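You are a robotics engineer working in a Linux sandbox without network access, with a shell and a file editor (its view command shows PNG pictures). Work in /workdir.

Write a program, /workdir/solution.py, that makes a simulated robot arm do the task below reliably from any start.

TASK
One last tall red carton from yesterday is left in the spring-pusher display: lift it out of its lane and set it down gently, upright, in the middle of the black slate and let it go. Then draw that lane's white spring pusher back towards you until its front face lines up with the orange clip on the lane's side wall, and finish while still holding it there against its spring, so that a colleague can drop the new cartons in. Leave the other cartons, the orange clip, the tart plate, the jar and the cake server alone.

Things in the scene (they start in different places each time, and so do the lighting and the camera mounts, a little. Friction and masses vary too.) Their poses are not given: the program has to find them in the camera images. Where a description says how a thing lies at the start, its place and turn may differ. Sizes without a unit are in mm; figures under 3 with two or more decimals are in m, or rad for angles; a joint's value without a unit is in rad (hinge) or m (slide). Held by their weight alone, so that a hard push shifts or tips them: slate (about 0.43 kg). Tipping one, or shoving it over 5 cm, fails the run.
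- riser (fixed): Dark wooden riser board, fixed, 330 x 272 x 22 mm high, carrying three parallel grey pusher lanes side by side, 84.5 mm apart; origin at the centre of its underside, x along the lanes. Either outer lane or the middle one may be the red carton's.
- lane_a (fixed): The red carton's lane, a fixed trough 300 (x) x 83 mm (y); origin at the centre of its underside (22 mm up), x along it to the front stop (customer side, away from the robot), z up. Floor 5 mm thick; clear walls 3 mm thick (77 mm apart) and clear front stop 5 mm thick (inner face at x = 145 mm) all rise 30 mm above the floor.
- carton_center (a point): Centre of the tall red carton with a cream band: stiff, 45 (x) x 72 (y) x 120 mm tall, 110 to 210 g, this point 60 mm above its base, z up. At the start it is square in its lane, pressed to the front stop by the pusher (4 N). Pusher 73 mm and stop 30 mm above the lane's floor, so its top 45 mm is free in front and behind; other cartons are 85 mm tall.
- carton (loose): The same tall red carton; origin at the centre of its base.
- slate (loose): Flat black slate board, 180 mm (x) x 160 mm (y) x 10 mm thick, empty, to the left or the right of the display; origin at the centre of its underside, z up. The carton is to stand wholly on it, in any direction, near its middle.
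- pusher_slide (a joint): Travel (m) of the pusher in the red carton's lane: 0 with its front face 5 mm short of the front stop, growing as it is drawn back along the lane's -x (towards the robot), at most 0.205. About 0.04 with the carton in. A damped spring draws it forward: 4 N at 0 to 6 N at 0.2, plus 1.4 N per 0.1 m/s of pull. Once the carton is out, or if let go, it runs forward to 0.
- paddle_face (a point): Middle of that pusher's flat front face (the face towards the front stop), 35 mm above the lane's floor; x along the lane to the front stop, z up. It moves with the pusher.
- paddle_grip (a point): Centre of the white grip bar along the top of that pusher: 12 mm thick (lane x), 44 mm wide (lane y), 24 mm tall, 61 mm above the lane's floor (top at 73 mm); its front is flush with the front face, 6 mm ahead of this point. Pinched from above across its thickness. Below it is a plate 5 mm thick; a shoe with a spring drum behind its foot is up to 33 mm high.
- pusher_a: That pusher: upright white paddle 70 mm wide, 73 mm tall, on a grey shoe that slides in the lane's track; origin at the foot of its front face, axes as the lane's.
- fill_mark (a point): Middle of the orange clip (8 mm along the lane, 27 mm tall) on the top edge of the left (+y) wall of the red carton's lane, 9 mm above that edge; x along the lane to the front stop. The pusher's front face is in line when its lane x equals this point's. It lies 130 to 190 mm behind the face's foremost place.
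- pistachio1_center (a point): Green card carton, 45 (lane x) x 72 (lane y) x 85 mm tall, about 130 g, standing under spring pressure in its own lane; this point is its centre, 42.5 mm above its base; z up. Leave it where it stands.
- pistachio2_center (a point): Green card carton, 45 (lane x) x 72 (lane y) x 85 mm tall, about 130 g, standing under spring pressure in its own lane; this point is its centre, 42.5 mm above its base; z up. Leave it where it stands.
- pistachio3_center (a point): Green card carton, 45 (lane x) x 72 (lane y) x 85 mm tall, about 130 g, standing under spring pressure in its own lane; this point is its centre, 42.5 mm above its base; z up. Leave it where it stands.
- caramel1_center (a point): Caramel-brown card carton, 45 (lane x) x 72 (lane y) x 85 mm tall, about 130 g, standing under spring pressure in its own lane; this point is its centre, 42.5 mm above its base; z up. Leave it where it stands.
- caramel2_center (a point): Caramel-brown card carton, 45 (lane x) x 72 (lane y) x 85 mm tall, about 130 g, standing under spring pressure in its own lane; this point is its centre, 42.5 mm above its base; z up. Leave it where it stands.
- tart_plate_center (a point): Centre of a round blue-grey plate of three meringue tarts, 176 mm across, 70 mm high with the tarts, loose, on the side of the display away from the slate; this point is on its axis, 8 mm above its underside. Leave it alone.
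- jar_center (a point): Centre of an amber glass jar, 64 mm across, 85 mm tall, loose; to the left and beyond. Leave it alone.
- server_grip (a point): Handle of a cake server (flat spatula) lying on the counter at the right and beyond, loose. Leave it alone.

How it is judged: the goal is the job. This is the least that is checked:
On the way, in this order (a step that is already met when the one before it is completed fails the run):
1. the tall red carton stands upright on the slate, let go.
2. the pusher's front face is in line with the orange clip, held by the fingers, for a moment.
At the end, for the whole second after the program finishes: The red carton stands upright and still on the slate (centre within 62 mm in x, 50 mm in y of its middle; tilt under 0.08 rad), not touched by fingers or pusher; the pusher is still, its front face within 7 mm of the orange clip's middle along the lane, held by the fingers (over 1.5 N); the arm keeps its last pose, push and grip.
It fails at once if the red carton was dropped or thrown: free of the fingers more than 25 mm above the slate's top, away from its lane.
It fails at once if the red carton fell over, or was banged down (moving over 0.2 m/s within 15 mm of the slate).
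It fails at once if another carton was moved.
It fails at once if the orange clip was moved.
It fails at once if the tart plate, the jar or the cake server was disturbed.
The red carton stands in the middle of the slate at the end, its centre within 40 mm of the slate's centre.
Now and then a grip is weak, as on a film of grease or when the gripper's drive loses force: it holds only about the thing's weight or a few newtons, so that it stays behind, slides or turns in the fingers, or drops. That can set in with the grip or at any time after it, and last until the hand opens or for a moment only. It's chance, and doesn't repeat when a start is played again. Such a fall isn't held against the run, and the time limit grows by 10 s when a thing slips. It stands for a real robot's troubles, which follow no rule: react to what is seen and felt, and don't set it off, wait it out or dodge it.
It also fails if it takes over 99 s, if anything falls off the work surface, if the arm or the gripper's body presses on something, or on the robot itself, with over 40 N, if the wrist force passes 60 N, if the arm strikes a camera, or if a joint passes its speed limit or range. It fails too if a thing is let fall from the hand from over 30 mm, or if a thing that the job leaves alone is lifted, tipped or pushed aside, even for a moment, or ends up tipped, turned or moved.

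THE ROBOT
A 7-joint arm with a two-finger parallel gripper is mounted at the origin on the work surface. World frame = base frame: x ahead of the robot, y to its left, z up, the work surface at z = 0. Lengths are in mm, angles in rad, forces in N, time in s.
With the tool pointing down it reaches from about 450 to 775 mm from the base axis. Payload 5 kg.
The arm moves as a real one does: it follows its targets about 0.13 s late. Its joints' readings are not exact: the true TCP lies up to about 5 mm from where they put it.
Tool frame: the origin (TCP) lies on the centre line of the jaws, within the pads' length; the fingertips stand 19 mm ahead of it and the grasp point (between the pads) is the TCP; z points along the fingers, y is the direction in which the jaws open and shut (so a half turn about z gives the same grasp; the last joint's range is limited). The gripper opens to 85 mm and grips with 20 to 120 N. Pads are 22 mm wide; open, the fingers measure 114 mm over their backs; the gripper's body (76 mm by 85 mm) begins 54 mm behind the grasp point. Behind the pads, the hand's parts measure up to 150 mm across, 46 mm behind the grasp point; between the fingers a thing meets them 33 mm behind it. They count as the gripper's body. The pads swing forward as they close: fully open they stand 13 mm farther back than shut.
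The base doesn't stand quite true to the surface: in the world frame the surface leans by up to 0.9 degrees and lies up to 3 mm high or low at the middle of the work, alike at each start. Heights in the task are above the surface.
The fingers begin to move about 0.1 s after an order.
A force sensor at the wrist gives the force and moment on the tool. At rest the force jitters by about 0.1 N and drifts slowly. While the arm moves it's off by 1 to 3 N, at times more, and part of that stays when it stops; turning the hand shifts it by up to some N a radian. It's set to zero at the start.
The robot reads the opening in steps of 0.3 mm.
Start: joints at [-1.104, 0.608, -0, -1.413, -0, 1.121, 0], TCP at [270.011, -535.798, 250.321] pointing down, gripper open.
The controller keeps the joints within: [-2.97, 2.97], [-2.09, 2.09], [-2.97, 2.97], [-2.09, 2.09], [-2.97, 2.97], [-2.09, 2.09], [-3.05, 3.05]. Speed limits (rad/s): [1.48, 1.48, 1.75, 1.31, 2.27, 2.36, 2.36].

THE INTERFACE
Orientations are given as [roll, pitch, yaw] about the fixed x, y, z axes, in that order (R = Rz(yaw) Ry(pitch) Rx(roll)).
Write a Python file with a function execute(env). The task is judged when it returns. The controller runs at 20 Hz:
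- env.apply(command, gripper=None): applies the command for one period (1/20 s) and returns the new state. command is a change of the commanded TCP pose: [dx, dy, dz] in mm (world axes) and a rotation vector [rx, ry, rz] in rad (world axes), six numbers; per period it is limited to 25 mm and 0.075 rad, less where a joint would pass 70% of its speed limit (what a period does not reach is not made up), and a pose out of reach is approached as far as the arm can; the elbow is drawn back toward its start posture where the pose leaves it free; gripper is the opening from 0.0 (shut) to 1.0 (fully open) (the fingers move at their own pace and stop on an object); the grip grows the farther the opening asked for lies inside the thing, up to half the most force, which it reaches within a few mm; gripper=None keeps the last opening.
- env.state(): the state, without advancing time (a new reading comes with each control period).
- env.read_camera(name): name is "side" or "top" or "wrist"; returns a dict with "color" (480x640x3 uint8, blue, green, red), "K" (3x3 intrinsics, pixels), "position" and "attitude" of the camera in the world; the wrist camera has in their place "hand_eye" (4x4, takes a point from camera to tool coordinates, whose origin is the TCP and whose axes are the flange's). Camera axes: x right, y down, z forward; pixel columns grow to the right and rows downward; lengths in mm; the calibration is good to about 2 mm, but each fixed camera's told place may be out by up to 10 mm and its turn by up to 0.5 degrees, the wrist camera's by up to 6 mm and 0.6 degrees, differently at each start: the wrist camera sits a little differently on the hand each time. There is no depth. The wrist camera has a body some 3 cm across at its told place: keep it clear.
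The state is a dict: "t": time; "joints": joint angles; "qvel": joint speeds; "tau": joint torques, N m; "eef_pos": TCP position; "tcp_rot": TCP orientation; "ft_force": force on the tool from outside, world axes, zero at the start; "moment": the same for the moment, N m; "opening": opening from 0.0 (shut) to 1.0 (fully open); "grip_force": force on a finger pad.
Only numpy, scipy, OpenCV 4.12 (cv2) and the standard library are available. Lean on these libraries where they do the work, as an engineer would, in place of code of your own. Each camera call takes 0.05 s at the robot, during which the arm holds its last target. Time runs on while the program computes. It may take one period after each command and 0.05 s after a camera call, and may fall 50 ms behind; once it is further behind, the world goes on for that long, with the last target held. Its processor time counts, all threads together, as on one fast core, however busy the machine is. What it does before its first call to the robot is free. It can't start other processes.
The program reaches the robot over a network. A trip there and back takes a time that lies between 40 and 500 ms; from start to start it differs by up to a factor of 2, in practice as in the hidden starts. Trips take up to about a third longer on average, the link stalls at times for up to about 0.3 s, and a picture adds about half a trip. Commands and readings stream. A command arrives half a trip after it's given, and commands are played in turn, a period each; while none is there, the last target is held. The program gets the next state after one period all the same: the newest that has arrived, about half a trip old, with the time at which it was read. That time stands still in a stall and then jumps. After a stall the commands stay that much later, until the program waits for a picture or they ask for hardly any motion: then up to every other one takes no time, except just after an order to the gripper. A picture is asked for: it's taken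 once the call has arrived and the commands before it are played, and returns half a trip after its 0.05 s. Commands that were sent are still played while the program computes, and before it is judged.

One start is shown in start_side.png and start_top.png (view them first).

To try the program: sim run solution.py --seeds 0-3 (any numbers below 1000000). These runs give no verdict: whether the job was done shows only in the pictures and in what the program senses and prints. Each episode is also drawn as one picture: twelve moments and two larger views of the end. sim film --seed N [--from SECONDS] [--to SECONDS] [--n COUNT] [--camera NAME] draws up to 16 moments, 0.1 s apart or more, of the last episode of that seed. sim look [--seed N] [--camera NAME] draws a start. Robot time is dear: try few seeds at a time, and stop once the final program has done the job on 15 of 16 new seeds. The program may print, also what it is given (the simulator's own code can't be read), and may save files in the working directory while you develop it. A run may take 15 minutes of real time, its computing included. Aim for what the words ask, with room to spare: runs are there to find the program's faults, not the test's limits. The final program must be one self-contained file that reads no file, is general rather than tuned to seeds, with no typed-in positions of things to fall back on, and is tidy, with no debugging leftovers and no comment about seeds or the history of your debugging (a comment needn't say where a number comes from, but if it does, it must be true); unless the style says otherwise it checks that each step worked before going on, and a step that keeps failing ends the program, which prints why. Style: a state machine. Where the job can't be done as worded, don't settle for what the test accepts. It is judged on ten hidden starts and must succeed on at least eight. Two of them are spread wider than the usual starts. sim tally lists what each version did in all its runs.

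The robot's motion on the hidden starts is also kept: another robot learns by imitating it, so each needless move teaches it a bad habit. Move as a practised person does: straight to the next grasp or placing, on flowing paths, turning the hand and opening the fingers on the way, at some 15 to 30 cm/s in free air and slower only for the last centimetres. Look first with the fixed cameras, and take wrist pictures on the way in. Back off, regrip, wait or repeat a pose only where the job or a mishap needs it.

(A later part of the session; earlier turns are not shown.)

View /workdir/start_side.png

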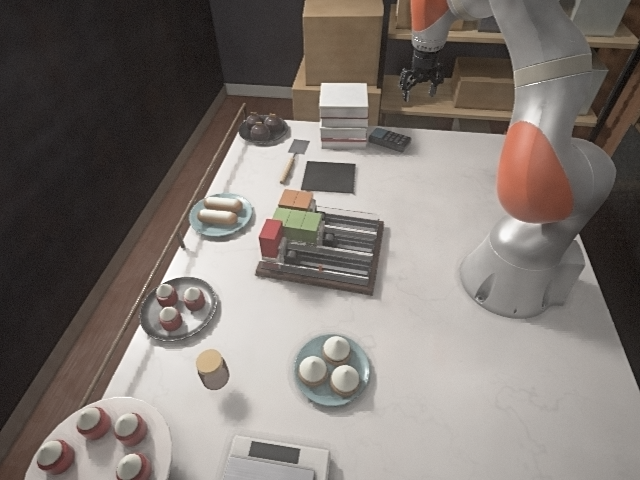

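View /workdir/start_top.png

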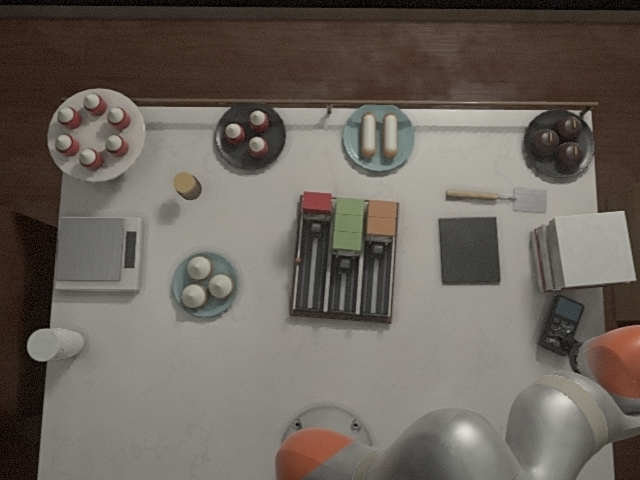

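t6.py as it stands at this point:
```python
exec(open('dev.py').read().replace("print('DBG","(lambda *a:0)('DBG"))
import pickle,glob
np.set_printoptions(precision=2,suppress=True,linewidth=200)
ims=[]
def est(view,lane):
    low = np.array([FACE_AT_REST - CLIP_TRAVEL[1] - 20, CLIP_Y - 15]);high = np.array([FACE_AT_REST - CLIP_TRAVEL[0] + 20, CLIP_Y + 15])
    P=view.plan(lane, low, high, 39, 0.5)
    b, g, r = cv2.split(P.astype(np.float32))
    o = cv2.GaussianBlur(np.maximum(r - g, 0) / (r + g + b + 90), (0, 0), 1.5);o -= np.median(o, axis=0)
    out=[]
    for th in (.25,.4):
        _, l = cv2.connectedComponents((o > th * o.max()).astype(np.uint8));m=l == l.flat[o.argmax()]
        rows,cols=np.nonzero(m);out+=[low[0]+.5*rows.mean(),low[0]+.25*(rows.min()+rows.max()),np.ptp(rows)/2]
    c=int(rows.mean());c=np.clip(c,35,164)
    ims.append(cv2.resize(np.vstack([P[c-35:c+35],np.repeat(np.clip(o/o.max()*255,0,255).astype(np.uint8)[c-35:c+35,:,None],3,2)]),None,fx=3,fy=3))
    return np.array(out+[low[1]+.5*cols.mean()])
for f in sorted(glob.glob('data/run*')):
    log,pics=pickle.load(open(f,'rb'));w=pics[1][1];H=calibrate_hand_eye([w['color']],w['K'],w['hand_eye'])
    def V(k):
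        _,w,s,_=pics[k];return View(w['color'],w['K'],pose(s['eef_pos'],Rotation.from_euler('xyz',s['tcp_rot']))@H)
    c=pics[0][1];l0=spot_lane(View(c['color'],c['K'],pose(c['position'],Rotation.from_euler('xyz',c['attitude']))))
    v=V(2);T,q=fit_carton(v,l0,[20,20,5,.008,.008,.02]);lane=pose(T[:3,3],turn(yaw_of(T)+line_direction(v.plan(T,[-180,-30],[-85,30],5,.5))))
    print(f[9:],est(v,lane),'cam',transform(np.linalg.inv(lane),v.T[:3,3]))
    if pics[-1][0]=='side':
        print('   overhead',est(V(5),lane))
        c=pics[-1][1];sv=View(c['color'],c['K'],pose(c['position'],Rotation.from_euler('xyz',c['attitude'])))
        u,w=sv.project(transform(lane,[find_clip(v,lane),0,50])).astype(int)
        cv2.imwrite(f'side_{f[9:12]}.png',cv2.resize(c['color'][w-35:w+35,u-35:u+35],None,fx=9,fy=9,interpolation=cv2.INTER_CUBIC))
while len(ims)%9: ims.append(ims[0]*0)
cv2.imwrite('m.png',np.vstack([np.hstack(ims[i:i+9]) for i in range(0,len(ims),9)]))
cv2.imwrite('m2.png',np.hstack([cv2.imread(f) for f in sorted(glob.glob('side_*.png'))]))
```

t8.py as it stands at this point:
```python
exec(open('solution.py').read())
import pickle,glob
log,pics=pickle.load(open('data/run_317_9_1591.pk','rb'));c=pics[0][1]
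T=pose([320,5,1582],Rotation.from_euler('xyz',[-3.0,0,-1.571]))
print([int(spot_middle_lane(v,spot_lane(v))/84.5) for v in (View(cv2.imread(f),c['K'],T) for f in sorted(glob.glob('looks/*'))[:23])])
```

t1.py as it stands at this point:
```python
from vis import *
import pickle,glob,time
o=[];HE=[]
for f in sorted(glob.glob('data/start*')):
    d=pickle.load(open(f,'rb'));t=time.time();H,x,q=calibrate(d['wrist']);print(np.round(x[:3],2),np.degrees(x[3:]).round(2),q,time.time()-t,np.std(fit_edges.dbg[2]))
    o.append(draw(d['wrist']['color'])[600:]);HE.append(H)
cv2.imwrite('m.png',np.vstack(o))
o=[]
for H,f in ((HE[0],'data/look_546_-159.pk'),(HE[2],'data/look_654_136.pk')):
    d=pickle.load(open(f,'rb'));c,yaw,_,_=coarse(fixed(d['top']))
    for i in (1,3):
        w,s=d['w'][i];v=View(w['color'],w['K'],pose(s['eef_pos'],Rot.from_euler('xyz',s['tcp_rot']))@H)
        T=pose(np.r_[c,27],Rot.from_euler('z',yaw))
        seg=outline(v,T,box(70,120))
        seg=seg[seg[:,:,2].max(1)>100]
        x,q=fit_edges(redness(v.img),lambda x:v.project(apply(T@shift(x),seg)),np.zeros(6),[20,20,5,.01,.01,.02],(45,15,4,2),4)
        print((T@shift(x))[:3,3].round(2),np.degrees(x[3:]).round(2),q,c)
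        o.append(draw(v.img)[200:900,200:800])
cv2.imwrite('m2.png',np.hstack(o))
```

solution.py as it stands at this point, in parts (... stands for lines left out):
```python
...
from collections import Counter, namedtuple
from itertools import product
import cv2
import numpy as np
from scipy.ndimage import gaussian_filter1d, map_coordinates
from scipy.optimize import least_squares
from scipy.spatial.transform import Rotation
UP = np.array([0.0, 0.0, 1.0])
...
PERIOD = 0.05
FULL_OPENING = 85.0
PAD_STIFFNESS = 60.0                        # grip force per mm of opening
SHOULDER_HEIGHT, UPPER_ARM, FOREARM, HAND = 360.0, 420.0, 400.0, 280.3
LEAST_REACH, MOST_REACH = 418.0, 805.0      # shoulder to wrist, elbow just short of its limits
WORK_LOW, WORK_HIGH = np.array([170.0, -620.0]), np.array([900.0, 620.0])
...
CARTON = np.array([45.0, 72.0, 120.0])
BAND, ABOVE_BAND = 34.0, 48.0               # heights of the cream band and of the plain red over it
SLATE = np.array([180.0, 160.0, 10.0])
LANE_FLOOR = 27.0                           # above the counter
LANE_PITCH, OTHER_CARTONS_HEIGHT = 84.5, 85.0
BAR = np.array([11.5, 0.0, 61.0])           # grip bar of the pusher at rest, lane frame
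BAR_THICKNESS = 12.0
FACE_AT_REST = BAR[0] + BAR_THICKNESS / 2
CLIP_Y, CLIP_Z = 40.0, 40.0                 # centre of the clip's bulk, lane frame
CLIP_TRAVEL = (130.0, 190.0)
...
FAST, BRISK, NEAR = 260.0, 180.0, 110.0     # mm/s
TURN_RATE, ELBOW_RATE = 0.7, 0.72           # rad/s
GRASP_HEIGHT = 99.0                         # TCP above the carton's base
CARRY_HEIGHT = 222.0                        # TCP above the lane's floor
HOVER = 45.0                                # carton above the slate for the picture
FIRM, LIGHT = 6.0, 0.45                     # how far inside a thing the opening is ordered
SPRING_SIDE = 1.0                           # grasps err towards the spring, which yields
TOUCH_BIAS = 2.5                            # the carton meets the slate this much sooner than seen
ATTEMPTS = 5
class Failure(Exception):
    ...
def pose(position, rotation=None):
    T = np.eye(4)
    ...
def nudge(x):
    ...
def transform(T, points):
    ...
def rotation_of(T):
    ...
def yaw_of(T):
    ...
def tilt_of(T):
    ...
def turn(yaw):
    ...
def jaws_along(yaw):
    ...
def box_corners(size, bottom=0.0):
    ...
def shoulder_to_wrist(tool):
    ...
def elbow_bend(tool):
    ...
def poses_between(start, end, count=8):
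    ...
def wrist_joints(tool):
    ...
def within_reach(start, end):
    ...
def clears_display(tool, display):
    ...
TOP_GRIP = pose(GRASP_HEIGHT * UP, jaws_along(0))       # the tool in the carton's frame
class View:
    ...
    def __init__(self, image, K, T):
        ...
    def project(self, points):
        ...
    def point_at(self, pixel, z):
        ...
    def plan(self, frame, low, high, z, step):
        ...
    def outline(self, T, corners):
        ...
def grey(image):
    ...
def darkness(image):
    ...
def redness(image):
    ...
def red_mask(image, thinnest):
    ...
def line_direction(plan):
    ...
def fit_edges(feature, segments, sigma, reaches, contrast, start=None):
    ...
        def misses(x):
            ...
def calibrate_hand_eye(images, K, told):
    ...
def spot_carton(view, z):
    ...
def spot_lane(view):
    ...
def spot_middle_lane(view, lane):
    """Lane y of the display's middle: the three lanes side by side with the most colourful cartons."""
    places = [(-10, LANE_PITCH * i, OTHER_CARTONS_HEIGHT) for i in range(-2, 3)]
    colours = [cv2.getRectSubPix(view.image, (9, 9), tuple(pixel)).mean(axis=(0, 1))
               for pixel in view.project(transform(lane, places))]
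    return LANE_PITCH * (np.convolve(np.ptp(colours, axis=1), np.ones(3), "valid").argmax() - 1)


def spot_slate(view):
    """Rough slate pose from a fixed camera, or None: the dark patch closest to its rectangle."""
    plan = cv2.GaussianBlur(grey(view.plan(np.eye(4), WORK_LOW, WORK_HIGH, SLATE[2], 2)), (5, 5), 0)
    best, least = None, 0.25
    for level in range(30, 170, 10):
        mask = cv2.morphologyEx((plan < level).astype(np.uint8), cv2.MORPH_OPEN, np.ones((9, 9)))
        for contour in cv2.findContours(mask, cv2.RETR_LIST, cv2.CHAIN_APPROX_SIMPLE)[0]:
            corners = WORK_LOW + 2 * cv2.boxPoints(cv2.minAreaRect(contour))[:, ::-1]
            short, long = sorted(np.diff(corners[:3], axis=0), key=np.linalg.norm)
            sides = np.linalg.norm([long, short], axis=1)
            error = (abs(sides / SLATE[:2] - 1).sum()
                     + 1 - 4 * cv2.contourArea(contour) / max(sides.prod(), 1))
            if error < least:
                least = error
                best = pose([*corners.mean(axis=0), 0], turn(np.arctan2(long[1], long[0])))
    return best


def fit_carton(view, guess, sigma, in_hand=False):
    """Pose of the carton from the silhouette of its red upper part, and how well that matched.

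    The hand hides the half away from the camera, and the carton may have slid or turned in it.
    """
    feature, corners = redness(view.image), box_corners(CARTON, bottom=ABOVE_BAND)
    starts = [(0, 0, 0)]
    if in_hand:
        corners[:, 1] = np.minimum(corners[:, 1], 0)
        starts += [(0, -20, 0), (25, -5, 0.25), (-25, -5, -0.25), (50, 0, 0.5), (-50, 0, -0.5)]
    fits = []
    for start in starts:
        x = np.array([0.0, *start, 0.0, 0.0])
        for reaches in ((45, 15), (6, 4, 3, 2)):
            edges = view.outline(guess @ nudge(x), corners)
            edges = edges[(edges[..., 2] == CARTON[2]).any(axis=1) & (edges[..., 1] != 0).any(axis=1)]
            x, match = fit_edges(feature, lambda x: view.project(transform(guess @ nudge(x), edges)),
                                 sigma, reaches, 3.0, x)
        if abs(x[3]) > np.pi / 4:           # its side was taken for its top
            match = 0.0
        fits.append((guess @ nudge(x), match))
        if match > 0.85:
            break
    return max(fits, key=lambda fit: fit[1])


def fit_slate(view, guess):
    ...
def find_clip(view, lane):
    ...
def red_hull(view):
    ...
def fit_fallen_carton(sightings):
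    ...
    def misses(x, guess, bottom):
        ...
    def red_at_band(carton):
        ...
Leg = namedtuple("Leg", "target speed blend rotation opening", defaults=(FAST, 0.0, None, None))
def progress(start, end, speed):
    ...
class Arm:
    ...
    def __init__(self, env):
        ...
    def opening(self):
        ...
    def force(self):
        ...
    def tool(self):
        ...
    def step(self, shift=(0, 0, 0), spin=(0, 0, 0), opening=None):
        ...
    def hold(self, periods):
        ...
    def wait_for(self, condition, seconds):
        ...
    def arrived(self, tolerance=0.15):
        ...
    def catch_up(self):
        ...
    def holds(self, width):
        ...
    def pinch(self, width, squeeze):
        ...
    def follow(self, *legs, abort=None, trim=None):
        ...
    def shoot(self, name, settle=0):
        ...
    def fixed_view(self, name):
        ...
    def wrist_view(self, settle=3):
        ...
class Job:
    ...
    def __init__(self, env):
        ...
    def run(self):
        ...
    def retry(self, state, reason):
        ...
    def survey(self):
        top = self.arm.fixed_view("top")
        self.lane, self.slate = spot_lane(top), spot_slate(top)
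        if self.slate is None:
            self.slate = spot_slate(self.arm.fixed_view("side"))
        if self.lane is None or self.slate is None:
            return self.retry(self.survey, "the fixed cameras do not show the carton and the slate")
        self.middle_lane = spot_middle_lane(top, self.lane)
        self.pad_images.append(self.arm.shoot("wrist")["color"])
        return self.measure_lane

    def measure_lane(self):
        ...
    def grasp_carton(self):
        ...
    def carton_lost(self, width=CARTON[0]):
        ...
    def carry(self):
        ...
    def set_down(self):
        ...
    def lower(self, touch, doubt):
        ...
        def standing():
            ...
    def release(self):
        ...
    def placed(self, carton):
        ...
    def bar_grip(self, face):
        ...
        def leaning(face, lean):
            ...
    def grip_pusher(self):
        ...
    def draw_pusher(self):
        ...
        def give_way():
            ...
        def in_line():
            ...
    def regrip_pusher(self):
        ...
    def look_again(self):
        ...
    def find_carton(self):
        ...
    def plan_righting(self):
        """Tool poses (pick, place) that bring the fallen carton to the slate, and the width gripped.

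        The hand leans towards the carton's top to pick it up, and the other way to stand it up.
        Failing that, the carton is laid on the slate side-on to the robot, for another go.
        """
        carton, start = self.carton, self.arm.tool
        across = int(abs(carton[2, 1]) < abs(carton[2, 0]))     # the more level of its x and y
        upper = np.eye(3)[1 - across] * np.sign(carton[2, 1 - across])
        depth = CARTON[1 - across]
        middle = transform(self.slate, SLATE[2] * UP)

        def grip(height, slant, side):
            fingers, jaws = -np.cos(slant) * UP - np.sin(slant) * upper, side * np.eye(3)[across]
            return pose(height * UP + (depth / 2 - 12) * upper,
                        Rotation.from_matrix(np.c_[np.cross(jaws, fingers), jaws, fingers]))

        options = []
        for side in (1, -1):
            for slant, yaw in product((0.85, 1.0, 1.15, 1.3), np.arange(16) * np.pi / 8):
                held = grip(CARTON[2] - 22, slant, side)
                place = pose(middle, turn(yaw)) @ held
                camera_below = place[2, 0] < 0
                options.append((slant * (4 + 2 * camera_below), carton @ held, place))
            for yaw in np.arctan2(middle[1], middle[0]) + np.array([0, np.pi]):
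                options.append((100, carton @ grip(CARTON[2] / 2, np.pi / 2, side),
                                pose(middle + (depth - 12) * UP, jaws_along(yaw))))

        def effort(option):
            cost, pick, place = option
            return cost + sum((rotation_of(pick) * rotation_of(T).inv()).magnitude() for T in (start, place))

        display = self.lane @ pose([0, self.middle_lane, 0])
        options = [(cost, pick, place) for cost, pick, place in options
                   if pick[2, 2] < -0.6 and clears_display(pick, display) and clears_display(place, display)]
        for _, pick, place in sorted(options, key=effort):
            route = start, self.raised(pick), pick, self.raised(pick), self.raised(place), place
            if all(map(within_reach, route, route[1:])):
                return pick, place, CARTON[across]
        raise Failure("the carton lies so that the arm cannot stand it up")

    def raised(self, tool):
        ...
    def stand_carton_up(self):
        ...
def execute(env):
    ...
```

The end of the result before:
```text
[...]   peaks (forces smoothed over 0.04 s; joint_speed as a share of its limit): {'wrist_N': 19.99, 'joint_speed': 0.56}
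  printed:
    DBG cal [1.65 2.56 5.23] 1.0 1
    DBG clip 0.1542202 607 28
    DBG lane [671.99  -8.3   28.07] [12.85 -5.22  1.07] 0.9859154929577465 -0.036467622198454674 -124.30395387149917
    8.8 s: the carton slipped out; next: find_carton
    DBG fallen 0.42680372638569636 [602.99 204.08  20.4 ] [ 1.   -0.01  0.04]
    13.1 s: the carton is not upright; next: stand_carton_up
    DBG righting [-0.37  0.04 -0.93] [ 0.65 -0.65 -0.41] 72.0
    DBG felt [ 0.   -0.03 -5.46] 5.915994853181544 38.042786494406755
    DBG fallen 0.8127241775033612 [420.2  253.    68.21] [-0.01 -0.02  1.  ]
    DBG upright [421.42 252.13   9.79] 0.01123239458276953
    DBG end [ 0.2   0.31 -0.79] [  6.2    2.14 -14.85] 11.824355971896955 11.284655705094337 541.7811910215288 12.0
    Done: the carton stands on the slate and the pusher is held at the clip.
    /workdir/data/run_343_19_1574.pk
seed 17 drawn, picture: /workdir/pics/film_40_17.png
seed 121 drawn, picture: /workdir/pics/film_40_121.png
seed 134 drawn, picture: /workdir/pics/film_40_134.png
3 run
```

```bash
cd /workdir; python3 - <<'E'
s=open('dev.py').read()
def rep(a,b):
    global s
    assert s.count(a)==1,a
    s=s.replace(a,b)
rep('''                options.append((100, carton @ grip(CARTON[2] / 2, np.pi / 2, side),
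                                pose(middle + (depth - 12) * UP, jaws_along(yaw))))
''','''                held = grip(CARTON[2] / 2, np.pi / 2, side)
                place = pose(middle + (depth - 12) * UP, jaws_along(yaw))
                laid = place @ np.linalg.inv(held)
                top_away = laid[:3, 2] @ (middle - display[:3, 3]) > 0
                if np.linalg.norm((laid - carton)[:3, 3]) > 30:
                    options.append((100 + 10 * top_away, carton @ held, place))
''')
rep('''        display = self.lane @ pose([0, self.middle_lane, 0])
''','')
rep('''        middle = transform(self.slate, SLATE[2] * UP)

''','''        middle = transform(self.slate, SLATE[2] * UP)
        display = self.lane @ pose([0, self.middle_lane, 0])

''')
rep("Failing that, the carton is laid on the slate side-on to the robot, for another go.","Failing that, it is laid on the slate, best with its top to the display, for another go.")
open('dev.py','w').write(s)
open('solution.py','w').write(''.join(l for l in s.splitlines(True) if "print('DBG" not in l))
E
python3 -m pyflakes solution.py; grep -n "DBG\|seed" solution.py; sim run solution.py --seeds 2000-2007
```

```text
seed 2000: ran (20.75 s)
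  peaks (forces smoothed over 0.04 s; joint_speed as a share of its limit): {'wrist_N': 23.93, 'joint_speed': 0.32}
  printed:
    Done: the carton stands on the slate and the pusher is held at the clip.
seed 2001: ran (20.73 s)
  peaks (forces smoothed over 0.04 s; joint_speed as a share of its limit): {'wrist_N': 24.08, 'joint_speed': 0.34}
  printed:
    Done: the carton stands on the slate and the pusher is held at the clip.
seed 2002: ran (20.18 s)
  peaks (forces smoothed over 0.04 s; joint_speed as a share of its limit): {'wrist_N': 21.59, 'joint_speed': 0.35}
  printed:
    Done: the carton stands on the slate and the pusher is held at the clip.
seed 2003: ran (24.82 s, 0.12 s of it while the program computed)
  peaks (forces smoothed over 0.04 s; joint_speed as a share of its limit): {'wrist_N': 24.57, 'joint_speed': 0.38}
  printed:
    7.8 s: the carton slipped out; next: look_again
    Done: the carton stands on the slate and the pusher is held at the clip.
seed 2004: ran (20.92 s, 0.05 s of it while the program computed)
  peaks (forces smoothed over 0.04 s; joint_speed as a share of its limit): {'wrist_N': 22.35, 'joint_speed': 0.42}
  printed:
    Done: the carton stands on the slate and the pusher is held at the clip.
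seed 2005: ran (18.87 s)
  peaks (forces smoothed over 0.04 s; joint_speed as a share of its limit): {'wrist_N': 20.81, 'joint_speed': 0.34}
  printed:
    Done: the carton stands on the slate and the pusher is held at the clip.
seed 2006: ran (20.24 s, 0.05 s of it while the program computed)
  peaks (forces smoothed over 0.04 s; joint_speed as a share of its limit): {'wrist_N': 24.58, 'joint_speed': 0.32}
  printed:
    Done: the carton stands on the slate and the pusher is held at the clip.
seed 2007: ran (6.65 s)
  peaks (forces smoothed over 0.04 s; joint_speed as a share of its limit): {'wrist_N': 0.03, 'joint_speed': 0.0}
  printed:
    0.8 s: the fixed cameras do not show the carton and the slate; next: survey
    2.0 s: the fixed cameras do not show the carton and the slate; next: survey
    3.0 s: the fixed cameras do not show the carton and the slate; next: survey
    4.1 s: the fixed cameras do not show the carton and the slate; next: survey
    Stopped: the fixed cameras do not show the carton and the slate (5 times)
seed 2000 drawn, picture: /workdir/pics/film_48_2000.png
seed 2001 drawn, picture: /workdir/pics/film_48_2001.png
seed 2002 drawn, picture: /workdir/pics/film_48_2002.png
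seed 2003 drawn, picture: /workdir/pics/film_48_2003.png
seed 2004 drawn, picture: /workdir/pics/film_48_2004.png
seed 2005 drawn, picture: /workdir/pics/film_48_2005.png
seed 2006 drawn, picture: /workdir/pics/film_48_2006.png
8 run
```

```bash
cd /workdir; cp $(sim look --seed 2007 --camera top | sed 's/picture: //') looks/2007.png; cp $(sim look --seed 2007 --camera side | sed 's/picture: //') s2007.png; python3 -c "
import cv2,numpy as np
cv2.imwrite('m.png',cv2.resize(np.hstack([cv2.imread('looks/2007.png'),cv2.imread('s2007.png')]),None,fx=1.5,fy=1.5))"
```

View /workdir/m.png

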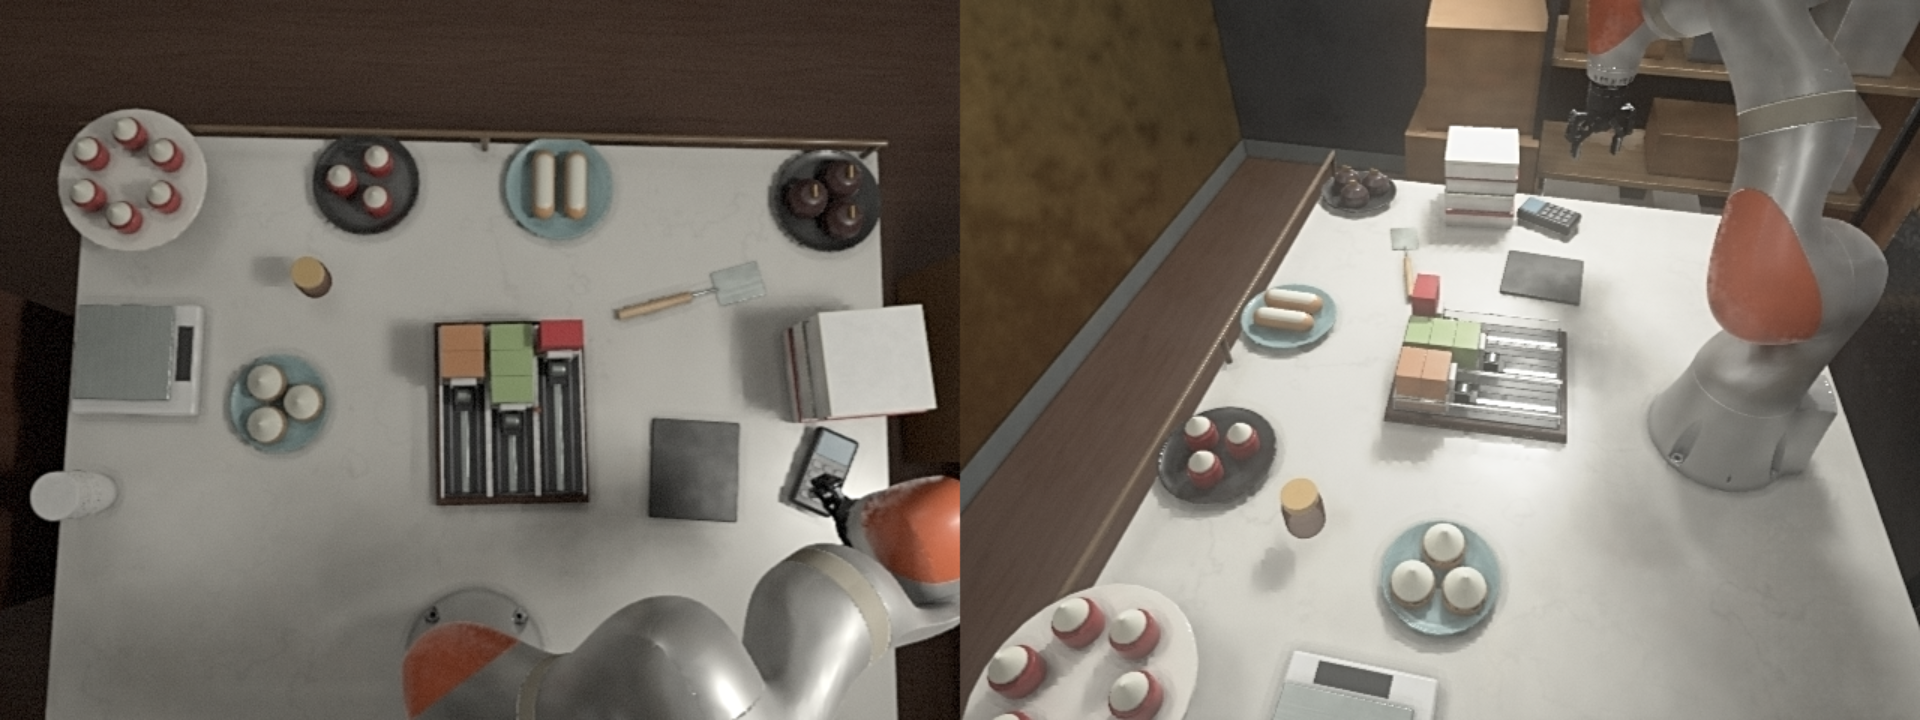

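```bash
cd /workdir; cp dev.py dev_old.py; python3 - <<'E'
s=open('dev.py').read()
a=s.index("def spot_slate");b=s.index("def fit_carton(")
s=s[:a]+'''def spot_slate(view):
    """Rough slate pose from a fixed camera, or None.

    Glare can make the slate light grey, so it is found by its outline: the rectangle of its size
    whose weakest side darkens inwards the most.
    """
    step, centre = 4.0, (WORK_LOW + WORK_HIGH) / 2
    half = WORK_HIGH - centre
    rows, columns = np.round(SLATE[:2] / 2 / step).astype(int)
    shade = View(darkness(view.image), view.K, view.T)
    best, strongest = None, 1.5
    for yaw in np.radians(np.arange(-44, 45, 2)):
        frame = pose([*centre, 0], turn(yaw))
        plan = cv2.GaussianBlur(shade.plan(frame, -half, half, SLATE[2], step), (0, 0), 1)
        down, right = (np.clip(slope, -12, 12) for slope in np.gradient(plan))
        ends, sides = cv2.blur(down, (2 * columns, 1)), cv2.blur(right, (1, 2 * rows))
        score = np.min([np.roll(ends, rows, 0), -np.roll(ends, -rows, 0),
                        np.roll(sides, columns, 1), -np.roll(sides, -columns, 1)], axis=0)
        if score.max() > strongest:
            strongest = score.max()
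            best = frame @ pose([*(step * np.array(np.unravel_index(score.argmax(), score.shape)) - half), 0])
    print('DBG slate', strongest)
    return best


'''+s[b:]
open('dev.py','w').write(s)
E
for s in $(seq 170 299); do f=$(sim look --seed $s --camera top | sed 's/picture: //'); mv $f looks/$s.png; done
cat > t9.py <<'E'
import pickle,glob,time
O={};exec(open('dev_old.py').read(),O)
exec(open('dev.py').read().replace("print('DBG slate', strongest)","global S;S=strongest"))
np.set_printoptions(precision=1,suppress=True)
log,pics=pickle.load(open('data/run_317_9_1591.pk','rb'));c=pics[0][1]
T=pose([320,5,1582],Rotation.from_euler('xyz',[-3.0,0,-1.571]));R=[]
for f in sorted(glob.glob('looks/*')):
    im=cv2.imread(f);v=View(im,c['K'],T);t=time.process_time();s=spot_slate(v);t=time.process_time()-t;o=O['spot_slate'](v);l=spot_lane(v);s0=S
    if l is None: print(f,'NO LANE');continue
    if s is None or o is None: print(f,s if s is None else s[:2,3],o is None,S);continue
    e=np.linalg.norm((s-o)[:2,3]);dy=np.degrees((yaw_of(s)-yaw_of(o)+np.pi/2)%np.pi-np.pi/2)
    # runner-up: paint the slate out
    im=im.copy();cv2.fillPoly(im,[v.project(transform(s,1.3*box_corners(SLATE)[[1,3,7,5]])).astype(np.int32)],(160,160,160));spot_slate(View(im,c['K'],T))
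    a=red_mask(v.plan(np.eye(4),WORK_LOW,WORK_HIGH,123,2),9);st=np.sort(np.r_[0,cv2.connectedComponentsWithStats(a)[2][1:,4]*4])[::-1]
    R.append((e,abs(dy),s0,S,t*1000,np.degrees(yaw_of(s)),st[0],st[1]))
    if e>6 or abs(dy)>3: print(f,e,dy)
R=np.array(R);print(len(R),R.min(0),np.median(R,0),R.max(0),sep='\n')
for f in glob.glob('data/start*'):
    d=pickle.load(open(f,'rb'))
    for n in('top','side'):
        c=d[n];s=spot_slate(View(c['color'],c['K'],pose(c['position'],Rotation.from_euler('xyz',c['attitude']))));print(n,s[:2,3],round(S,1),end=' ')
    print()
E
python3 t9.py
```

```text
looks/108.png 1.456062399350187 6.241911102131624
looks/114.png 1.4827792452473825 -3.576336760438294
looks/115.png 2.2665683329203077 4.935680784956
looks/141.png 1.562417245779145 3.878526816590811
looks/2007.png [ 345.1 -365.6] True 5.875713
looks/203.png 1.9958388292680604 3.691392267084441
looks/205.png 3.074369323419702 3.3664587304390214
looks/209.png 1.2354175891798445 4.000000000000005
looks/228.png 2.8467008212208302 4.000000000000005
looks/231.png 4.513181238285852 3.9143804750829916
looks/245.png 1.1412800048101177 4.000000000000005
looks/259.png 3.338708128426455 4.290594548371361
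looks/264.png 4.0694797637038365 -4.000000000000005
200
[   0.     0.     4.7    2.8   52.4   -8.  3456.     0. ]
[   1.7    1.1    7.4    4.4   65.5    0.  4340.   578. ]
[   4.5    6.2   11.1    5.5   86.9    8.  4988.   992. ]
top [ 563.6 -250.6] 10.2 side [ 568.7 -266.3] 8.5 
top [526. 248.] 7.6 side [528.1 256.1] 9.5 
top [601.1 272. ] 9.4 side [587.7 278.3] 11.6 
top [590. 320.] 6.4 side [590. 332.] 11.0
```

```bash
cd /workdir; python3 - <<'E'
s=open('dev.py').read()
s=s.replace("down, right = (np.clip(slope, -12, 12) for slope in np.gradient(plan))","down, right = np.gradient(plan)")
s=s.replace("""-np.roll(sides, -columns, 1)], axis=0)
""","""-np.roll(sides, -columns, 1)], axis=0)
        score -= cv2.blur(np.hypot(down, right), (2 * columns - 8, 2 * rows - 8))
""")
s=s.replace("""Glare can make the slate light grey, so it is found by its outline: the rectangle of its size
    whose weakest side darkens inwards the most.""","""Glare can make the slate light grey, so it is found by its outline: the rectangle of its size
    that is plain inside and darkens inwards on all four sides.""")
s=s.replace("best, strongest = None, 1.5","best, strongest = None, 0.0")
open('dev.py','w').write(s)
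E
python3 t9.py
```

```text
looks/108.png 1.456062399350187 6.241911102131624
looks/114.png 1.4827792452473825 -3.576336760438294
looks/115.png 2.2665683329203077 4.935680784956
looks/141.png 1.562417245779145 3.878526816590811
looks/2007.png [ 345.1 -365.6] True 4.969241
looks/203.png 1.9958388292680604 3.691392267084441
looks/205.png 3.074369323419702 3.3664587304390214
looks/209.png 1.2354175891798445 4.000000000000005
looks/228.png 2.8467008212208302 4.000000000000005
looks/231.png 4.513181238285852 3.9143804750829916
looks/245.png 1.1412800048101177 4.000000000000005
looks/252.png 1.1370404289968514 3.1375996067464325
looks/259.png 3.338708128426455 4.290594548371361
200
[   0.     0.     4.1    0.    65.7   -8.  3456.     0. ]
[   1.7    1.1    7.2    0.3   82.5    0.  4340.   578. ]
[   4.5    6.2   10.9    2.   110.     8.  4988.   992. ]
top [ 563.6 -250.6] 10.0 side [ 568.7 -266.3] 8.3 
top [526. 248.] 7.3 side [528.1 256.1] 9.5 
top [601.1 272. ] 9.2 side [587.9 282.3] 11.5 
top [590. 320.] 6.0 side [590. 332.] 10.8
```

```bash
cd /workdir; sed -i 's/best, strongest = None, 0.0/best, strongest = None, 2.5/' dev.py; grep -v "print('DBG" dev.py > solution.py; python3 -m pyflakes solution.py; sim run solution.py --seeds 2007 | grep -v drawn; sim run solution.py --seeds 3000-3007 > r1.txt; cat r1.txt | cut -c1-130
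```

```text
seed 2007: ran (19.36 s, 0.11 s of it while the program computed)
  peaks (forces smoothed over 0.04 s; joint_speed as a share of its limit): {'wrist_N': 22.83, 'joint_speed': 0.32}
  printed:
    Done: the carton stands on the slate and the pusher is held at the clip.
1 run
seed 3000: ran (18.72 s, 0.18 s of it while the program computed)
  peaks (forces smoothed over 0.04 s; joint_speed as a share of its limit): {'wrist_N': 21.87, 'joint_speed': 0.37}
  printed:
    Done: the carton stands on the slate and the pusher is held at the clip.
seed 3001: ran (20.37 s, 0.26 s of it while the program computed)
  peaks (forces smoothed over 0.04 s; joint_speed as a share of its limit): {'wrist_N': 21.34, 'joint_speed': 0.37}
  printed:
    Done: the carton stands on the slate and the pusher is held at the clip.
seed 3002: ran (19.92 s)
  peaks (forces smoothed over 0.04 s; joint_speed as a share of its limit): {'wrist_N': 22.36, 'joint_speed': 0.34}
  printed:
    Done: the carton stands on the slate and the pusher is held at the clip.
seed 3003: ran (22.17 s, 0.05 s of it while the program computed)
  peaks (forces smoothed over 0.04 s; joint_speed as a share of its limit): {'wrist_N': 22.56, 'joint_speed': 0.35}
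  printed:
    6.9 s: the carton slipped out; next: look_again
    Done: the carton stands on the slate and the pusher is held at the clip.
seed 3004: ran (20.13 s, 0.12 s of it while the program computed)
  peaks (forces smoothed over 0.04 s; joint_speed as a share of its limit): {'wrist_N': 21.79, 'joint_speed': 0.47}
  printed:
    Done: the carton stands on the slate and the pusher is held at the clip.
seed 3005: ran (22.39 s, 0.12 s of it while the program computed)
  peaks (forces smoothed over 0.04 s; joint_speed as a share of its limit): {'wrist_N': 22.27, 'joint_speed': 0.4}
  printed:
    Done: the carton stands on the slate and the pusher is held at the clip.
seed 3006: ran (20.92 s, 0.11 s of it while the program computed)
  peaks (forces smoothed over 0.04 s; joint_speed as a share of its limit): {'wrist_N': 21.92, 'joint_speed': 0.42}
  printed:
    Done: the carton stands on the slate and the pusher is held at the clip.
seed 3007: ran (22.24 s, 0.17 s of it while the program computed)
  peaks (forces smoothed over 0.04 s; joint_speed as a share of its limit): {'wrist_N': 23.88, 'joint_speed': 0.34}
  printed:
    Done: the carton stands on the slate and the pusher is held at the clip.
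seed 3000 drawn, picture: /workdir/pics/film_57_3000.png
seed 3001 drawn, picture: /workdir/pics/film_57_3001.png
seed 3002 drawn, picture: /workdir/pics/film_57_3002.png
seed 3003 drawn, picture: /workdir/pics/film_57_3003.png
seed 3004 drawn, picture: /workdir/pics/film_57_3004.png
seed 3005 drawn, picture: /workdir/pics/film_57_3005.png
seed 3006 drawn, picture: /workdir/pics/film_57_3006.png
seed 3007 drawn, picture: /workdir/pics/film_57_3007.png
8 run
```

```bash
cd /workdir; sim run solution.py --seeds 3008-3015 | grep -v drawn | cut -c1-130; python3 -c "
import cv2,numpy as np,glob
o=[]
for s in range(3000,3016):
    im=cv2.imread(sorted(glob.glob(f'pics/film_*_{s}.png'))[-1]); o.append(im[675+100:675+360,600+110:600+510])
cv2.imwrite('m.png',cv2.resize(np.vstack([np.hstack(o[i:i+4]) for i in range(0,16,4)]),None,fx=1.2,fy=1.2))
"; for s in 3000 3003 3005 3009 3012 3015; do sim film --seed $s --from 30 --n 1 --camera side; done
```

View /workdir/m.png

```text
seed 3008: ran (22.26 s, 0.17 s of it while the program computed)
  peaks (forces smoothed over 0.04 s; joint_speed as a share of its limit): {'wrist_N': 22.2, 'joint_speed': 0.36}
  printed:
    Done: the carton stands on the slate and the pusher is held at the clip.
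seed 3009: ran (21.21 s, 0.13 s of it while the program computed)
  peaks (forces smoothed over 0.04 s; joint_speed as a share of its limit): {'wrist_N': 21.95, 'joint_speed': 0.36}
  printed:
    Done: the carton stands on the slate and the pusher is held at the clip.
seed 3010: ran (22.29 s, 0.05 s of it while the program computed)
  peaks (forces smoothed over 0.04 s; joint_speed as a share of its limit): {'wrist_N': 23.06, 'joint_speed': 0.39}
  printed:
    Done: the carton stands on the slate and the pusher is held at the clip.
seed 3011: ran (22.01 s, 0.07 s of it while the program computed)
  peaks (forces smoothed over 0.04 s; joint_speed as a share of its limit): {'wrist_N': 28.51, 'joint_speed': 0.48}
  printed:
    Done: the carton stands on the slate and the pusher is held at the clip.
seed 3012: ran (22.32 s, 0.26 s of it while the program computed)
  peaks (forces smoothed over 0.04 s; joint_speed as a share of its limit): {'wrist_N': 21.18, 'joint_speed': 0.37}
  printed:
    Done: the carton stands on the slate and the pusher is held at the clip.
seed 3013: ran (18.95 s, 0.21 s of it while the program computed)
  peaks (forces smoothed over 0.04 s; joint_speed as a share of its limit): {'wrist_N': 22.45, 'joint_speed': 0.45}
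  printed:
    Done: the carton stands on the slate and the pusher is held at the clip.
seed 3014: ran (28.06 s, 0.16 s of it while the program computed)
  peaks (forces smoothed over 0.04 s; joint_speed as a share of its limit): {'wrist_N': 20.76, 'joint_speed': 0.51}
  printed:
    8.9 s: the carton slipped out; next: look_again
    Done: the carton stands on the slate and the pusher is held at the clip.
seed 3015: ran (18.75 s, 0.23 s of it while the program computed)
  peaks (forces smoothed over 0.04 s; joint_speed as a share of its limit): {'wrist_N': 21.69, 'joint_speed': 0.34}
  printed:
    Done: the carton stands on the slate and the pusher is held at the clip.
8 run
picture: /workdir/pics/part_0_3000.png
picture: /workdir/pics/part_1_3003.png
picture: /workdir/pics/part_2_3005.png
picture: /workdir/pics/part_3_3009.png
picture: /workdir/pics/part_4_3012.png
picture: /workdir/pics/part_5_3015.png
```

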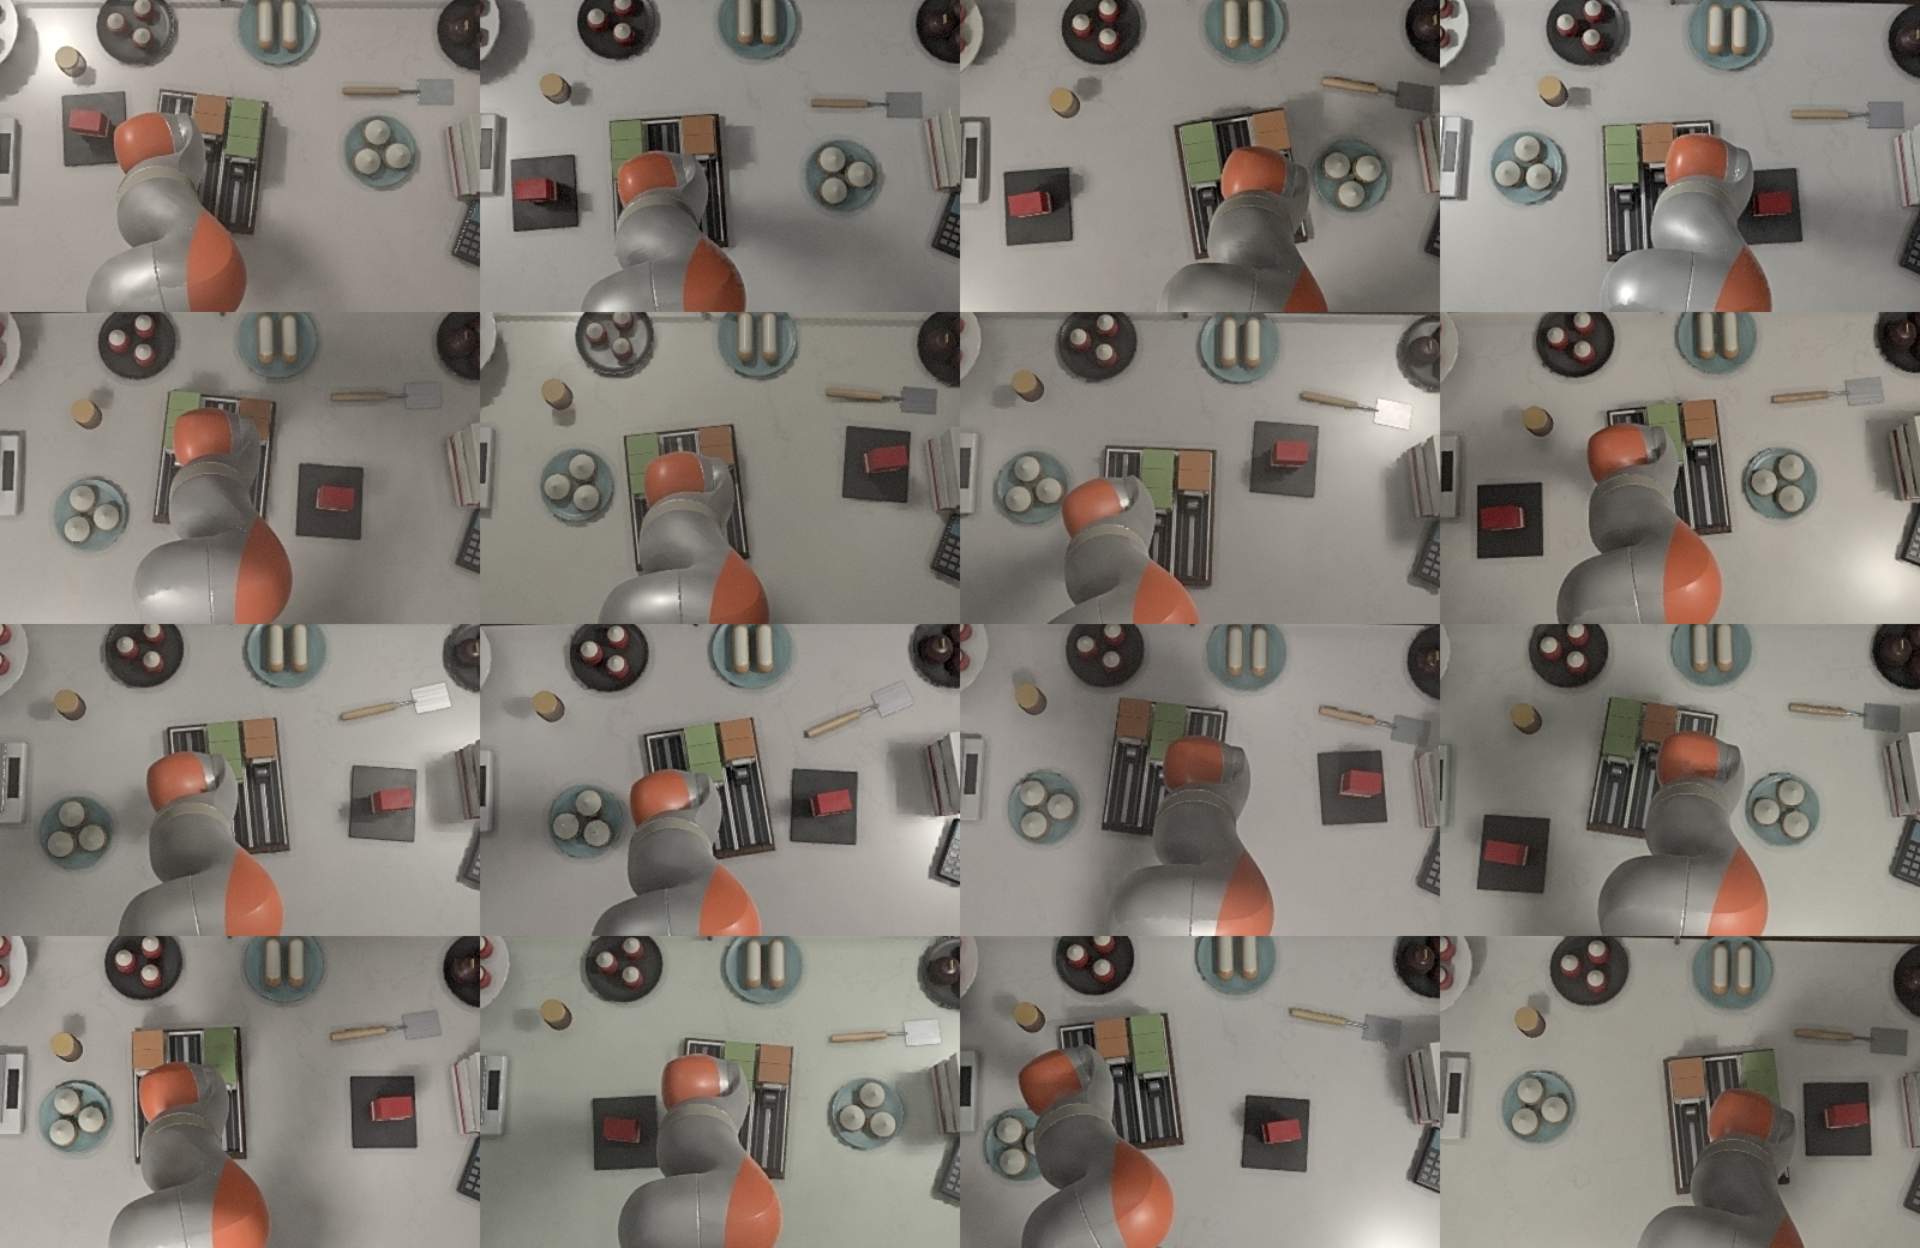

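```bash
cd /workdir; python3 -c "
import cv2,numpy as np,glob
o=[cv2.imread(f) for f in sorted(glob.glob('pics/part_*'))];print([i.shape for i in o])
o=[cv2.resize(i[:480,:640],(640,480))[150:300,250:400] if i.shape[1]>=640 else i for i in o]
o=[cv2.resize(i,(620,620),interpolation=cv2.INTER_CUBIC) for i in o]
cv2.imwrite('m.png',np.vstack([np.hstack(o[:3]),np.hstack(o[3:])]))"; sim tally | tail -12; grep -n "open(\|pickle\|DBG" solution.py
```

View /workdir/m.png

```text
[(450, 1200, 3), (450, 1200, 3), (450, 1200, 3), (450, 1200, 3), (450, 1200, 3), (450, 1200, 3)]
version 6, probe.py: 1 runs, on seeds 12; peak wrist force 23 N, highest fall 0 mm, largest shift of a thing to be left alone 0 mm
version 7, probe.py: 2 runs, on seeds 13-14; peak wrist force 11 N, highest fall 110 mm, largest shift of a thing to be left alone 36 mm
version 8, probe.py: 3 runs, on seeds 5,7,10; peak wrist force 22 N, highest fall 0 mm, largest shift of a thing to be left alone 0 mm
version 9, probe.py: 2 runs, on seeds 13-14; peak wrist force 62 N, highest fall 110 mm, largest shift of a thing to be left alone 5 mm
version 10, probe.py: 1 runs, on seeds 15; peak wrist force 0 N, highest fall 0 mm, largest shift of a thing to be left alone 0 mm
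version 11, probe.py: 1 runs, on seeds 16; peak wrist force 36 N, highest fall 98 mm, largest shift of a thing to be left alone 0 mm
version 12, probe.py: 2 runs, on seeds 13-14; peak wrist force 16 N, highest fall 110 mm, largest shift of a thing to be left alone 1 mm
version 13, probe.py: 1 runs, on seeds 15; peak wrist force 24 N, highest fall 0 mm, largest shift of a thing to be left alone 0 mm
version 14, probe.py: 2 runs, on seeds 121,134; peak wrist force 45 N, highest fall 120 mm, largest shift of a thing to be left alone 0 mm
version 15, probe.py: 3 runs, on seeds 17,121,134; peak wrist force 34 N, highest fall 120 mm, largest shift of a thing to be left alone 0 mm
version 16, solution.py: 8 runs, on seeds 2000-2007; peak wrist force 25 N, highest fall 0 mm, largest shift of a thing to be left alone 0 mm
version 17, solution.py as it stands: 17 runs, on seeds 2007,3000-3015; peak wrist force 28 N, highest fall 0 mm, largest shift of a thing to be left alone 0 mm
```

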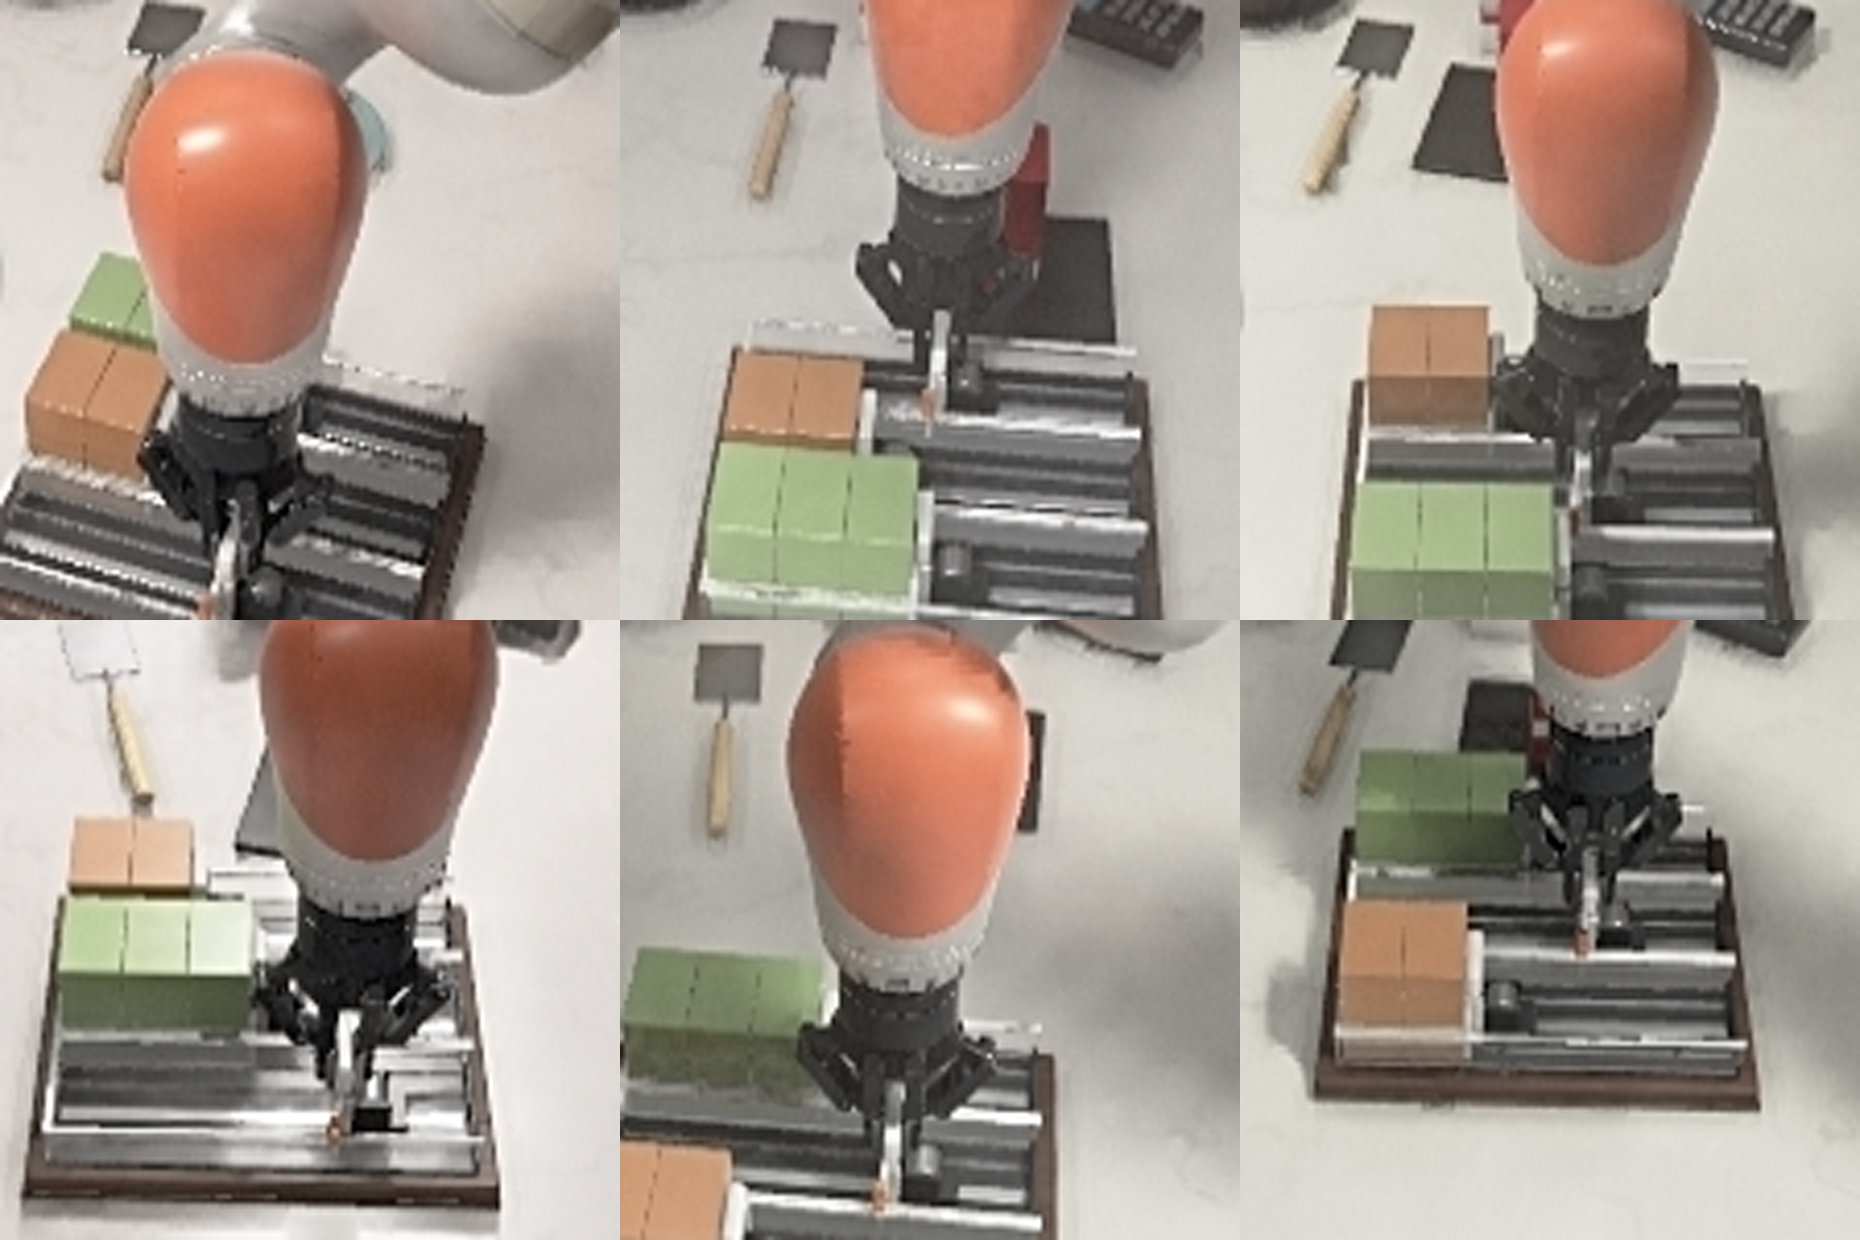

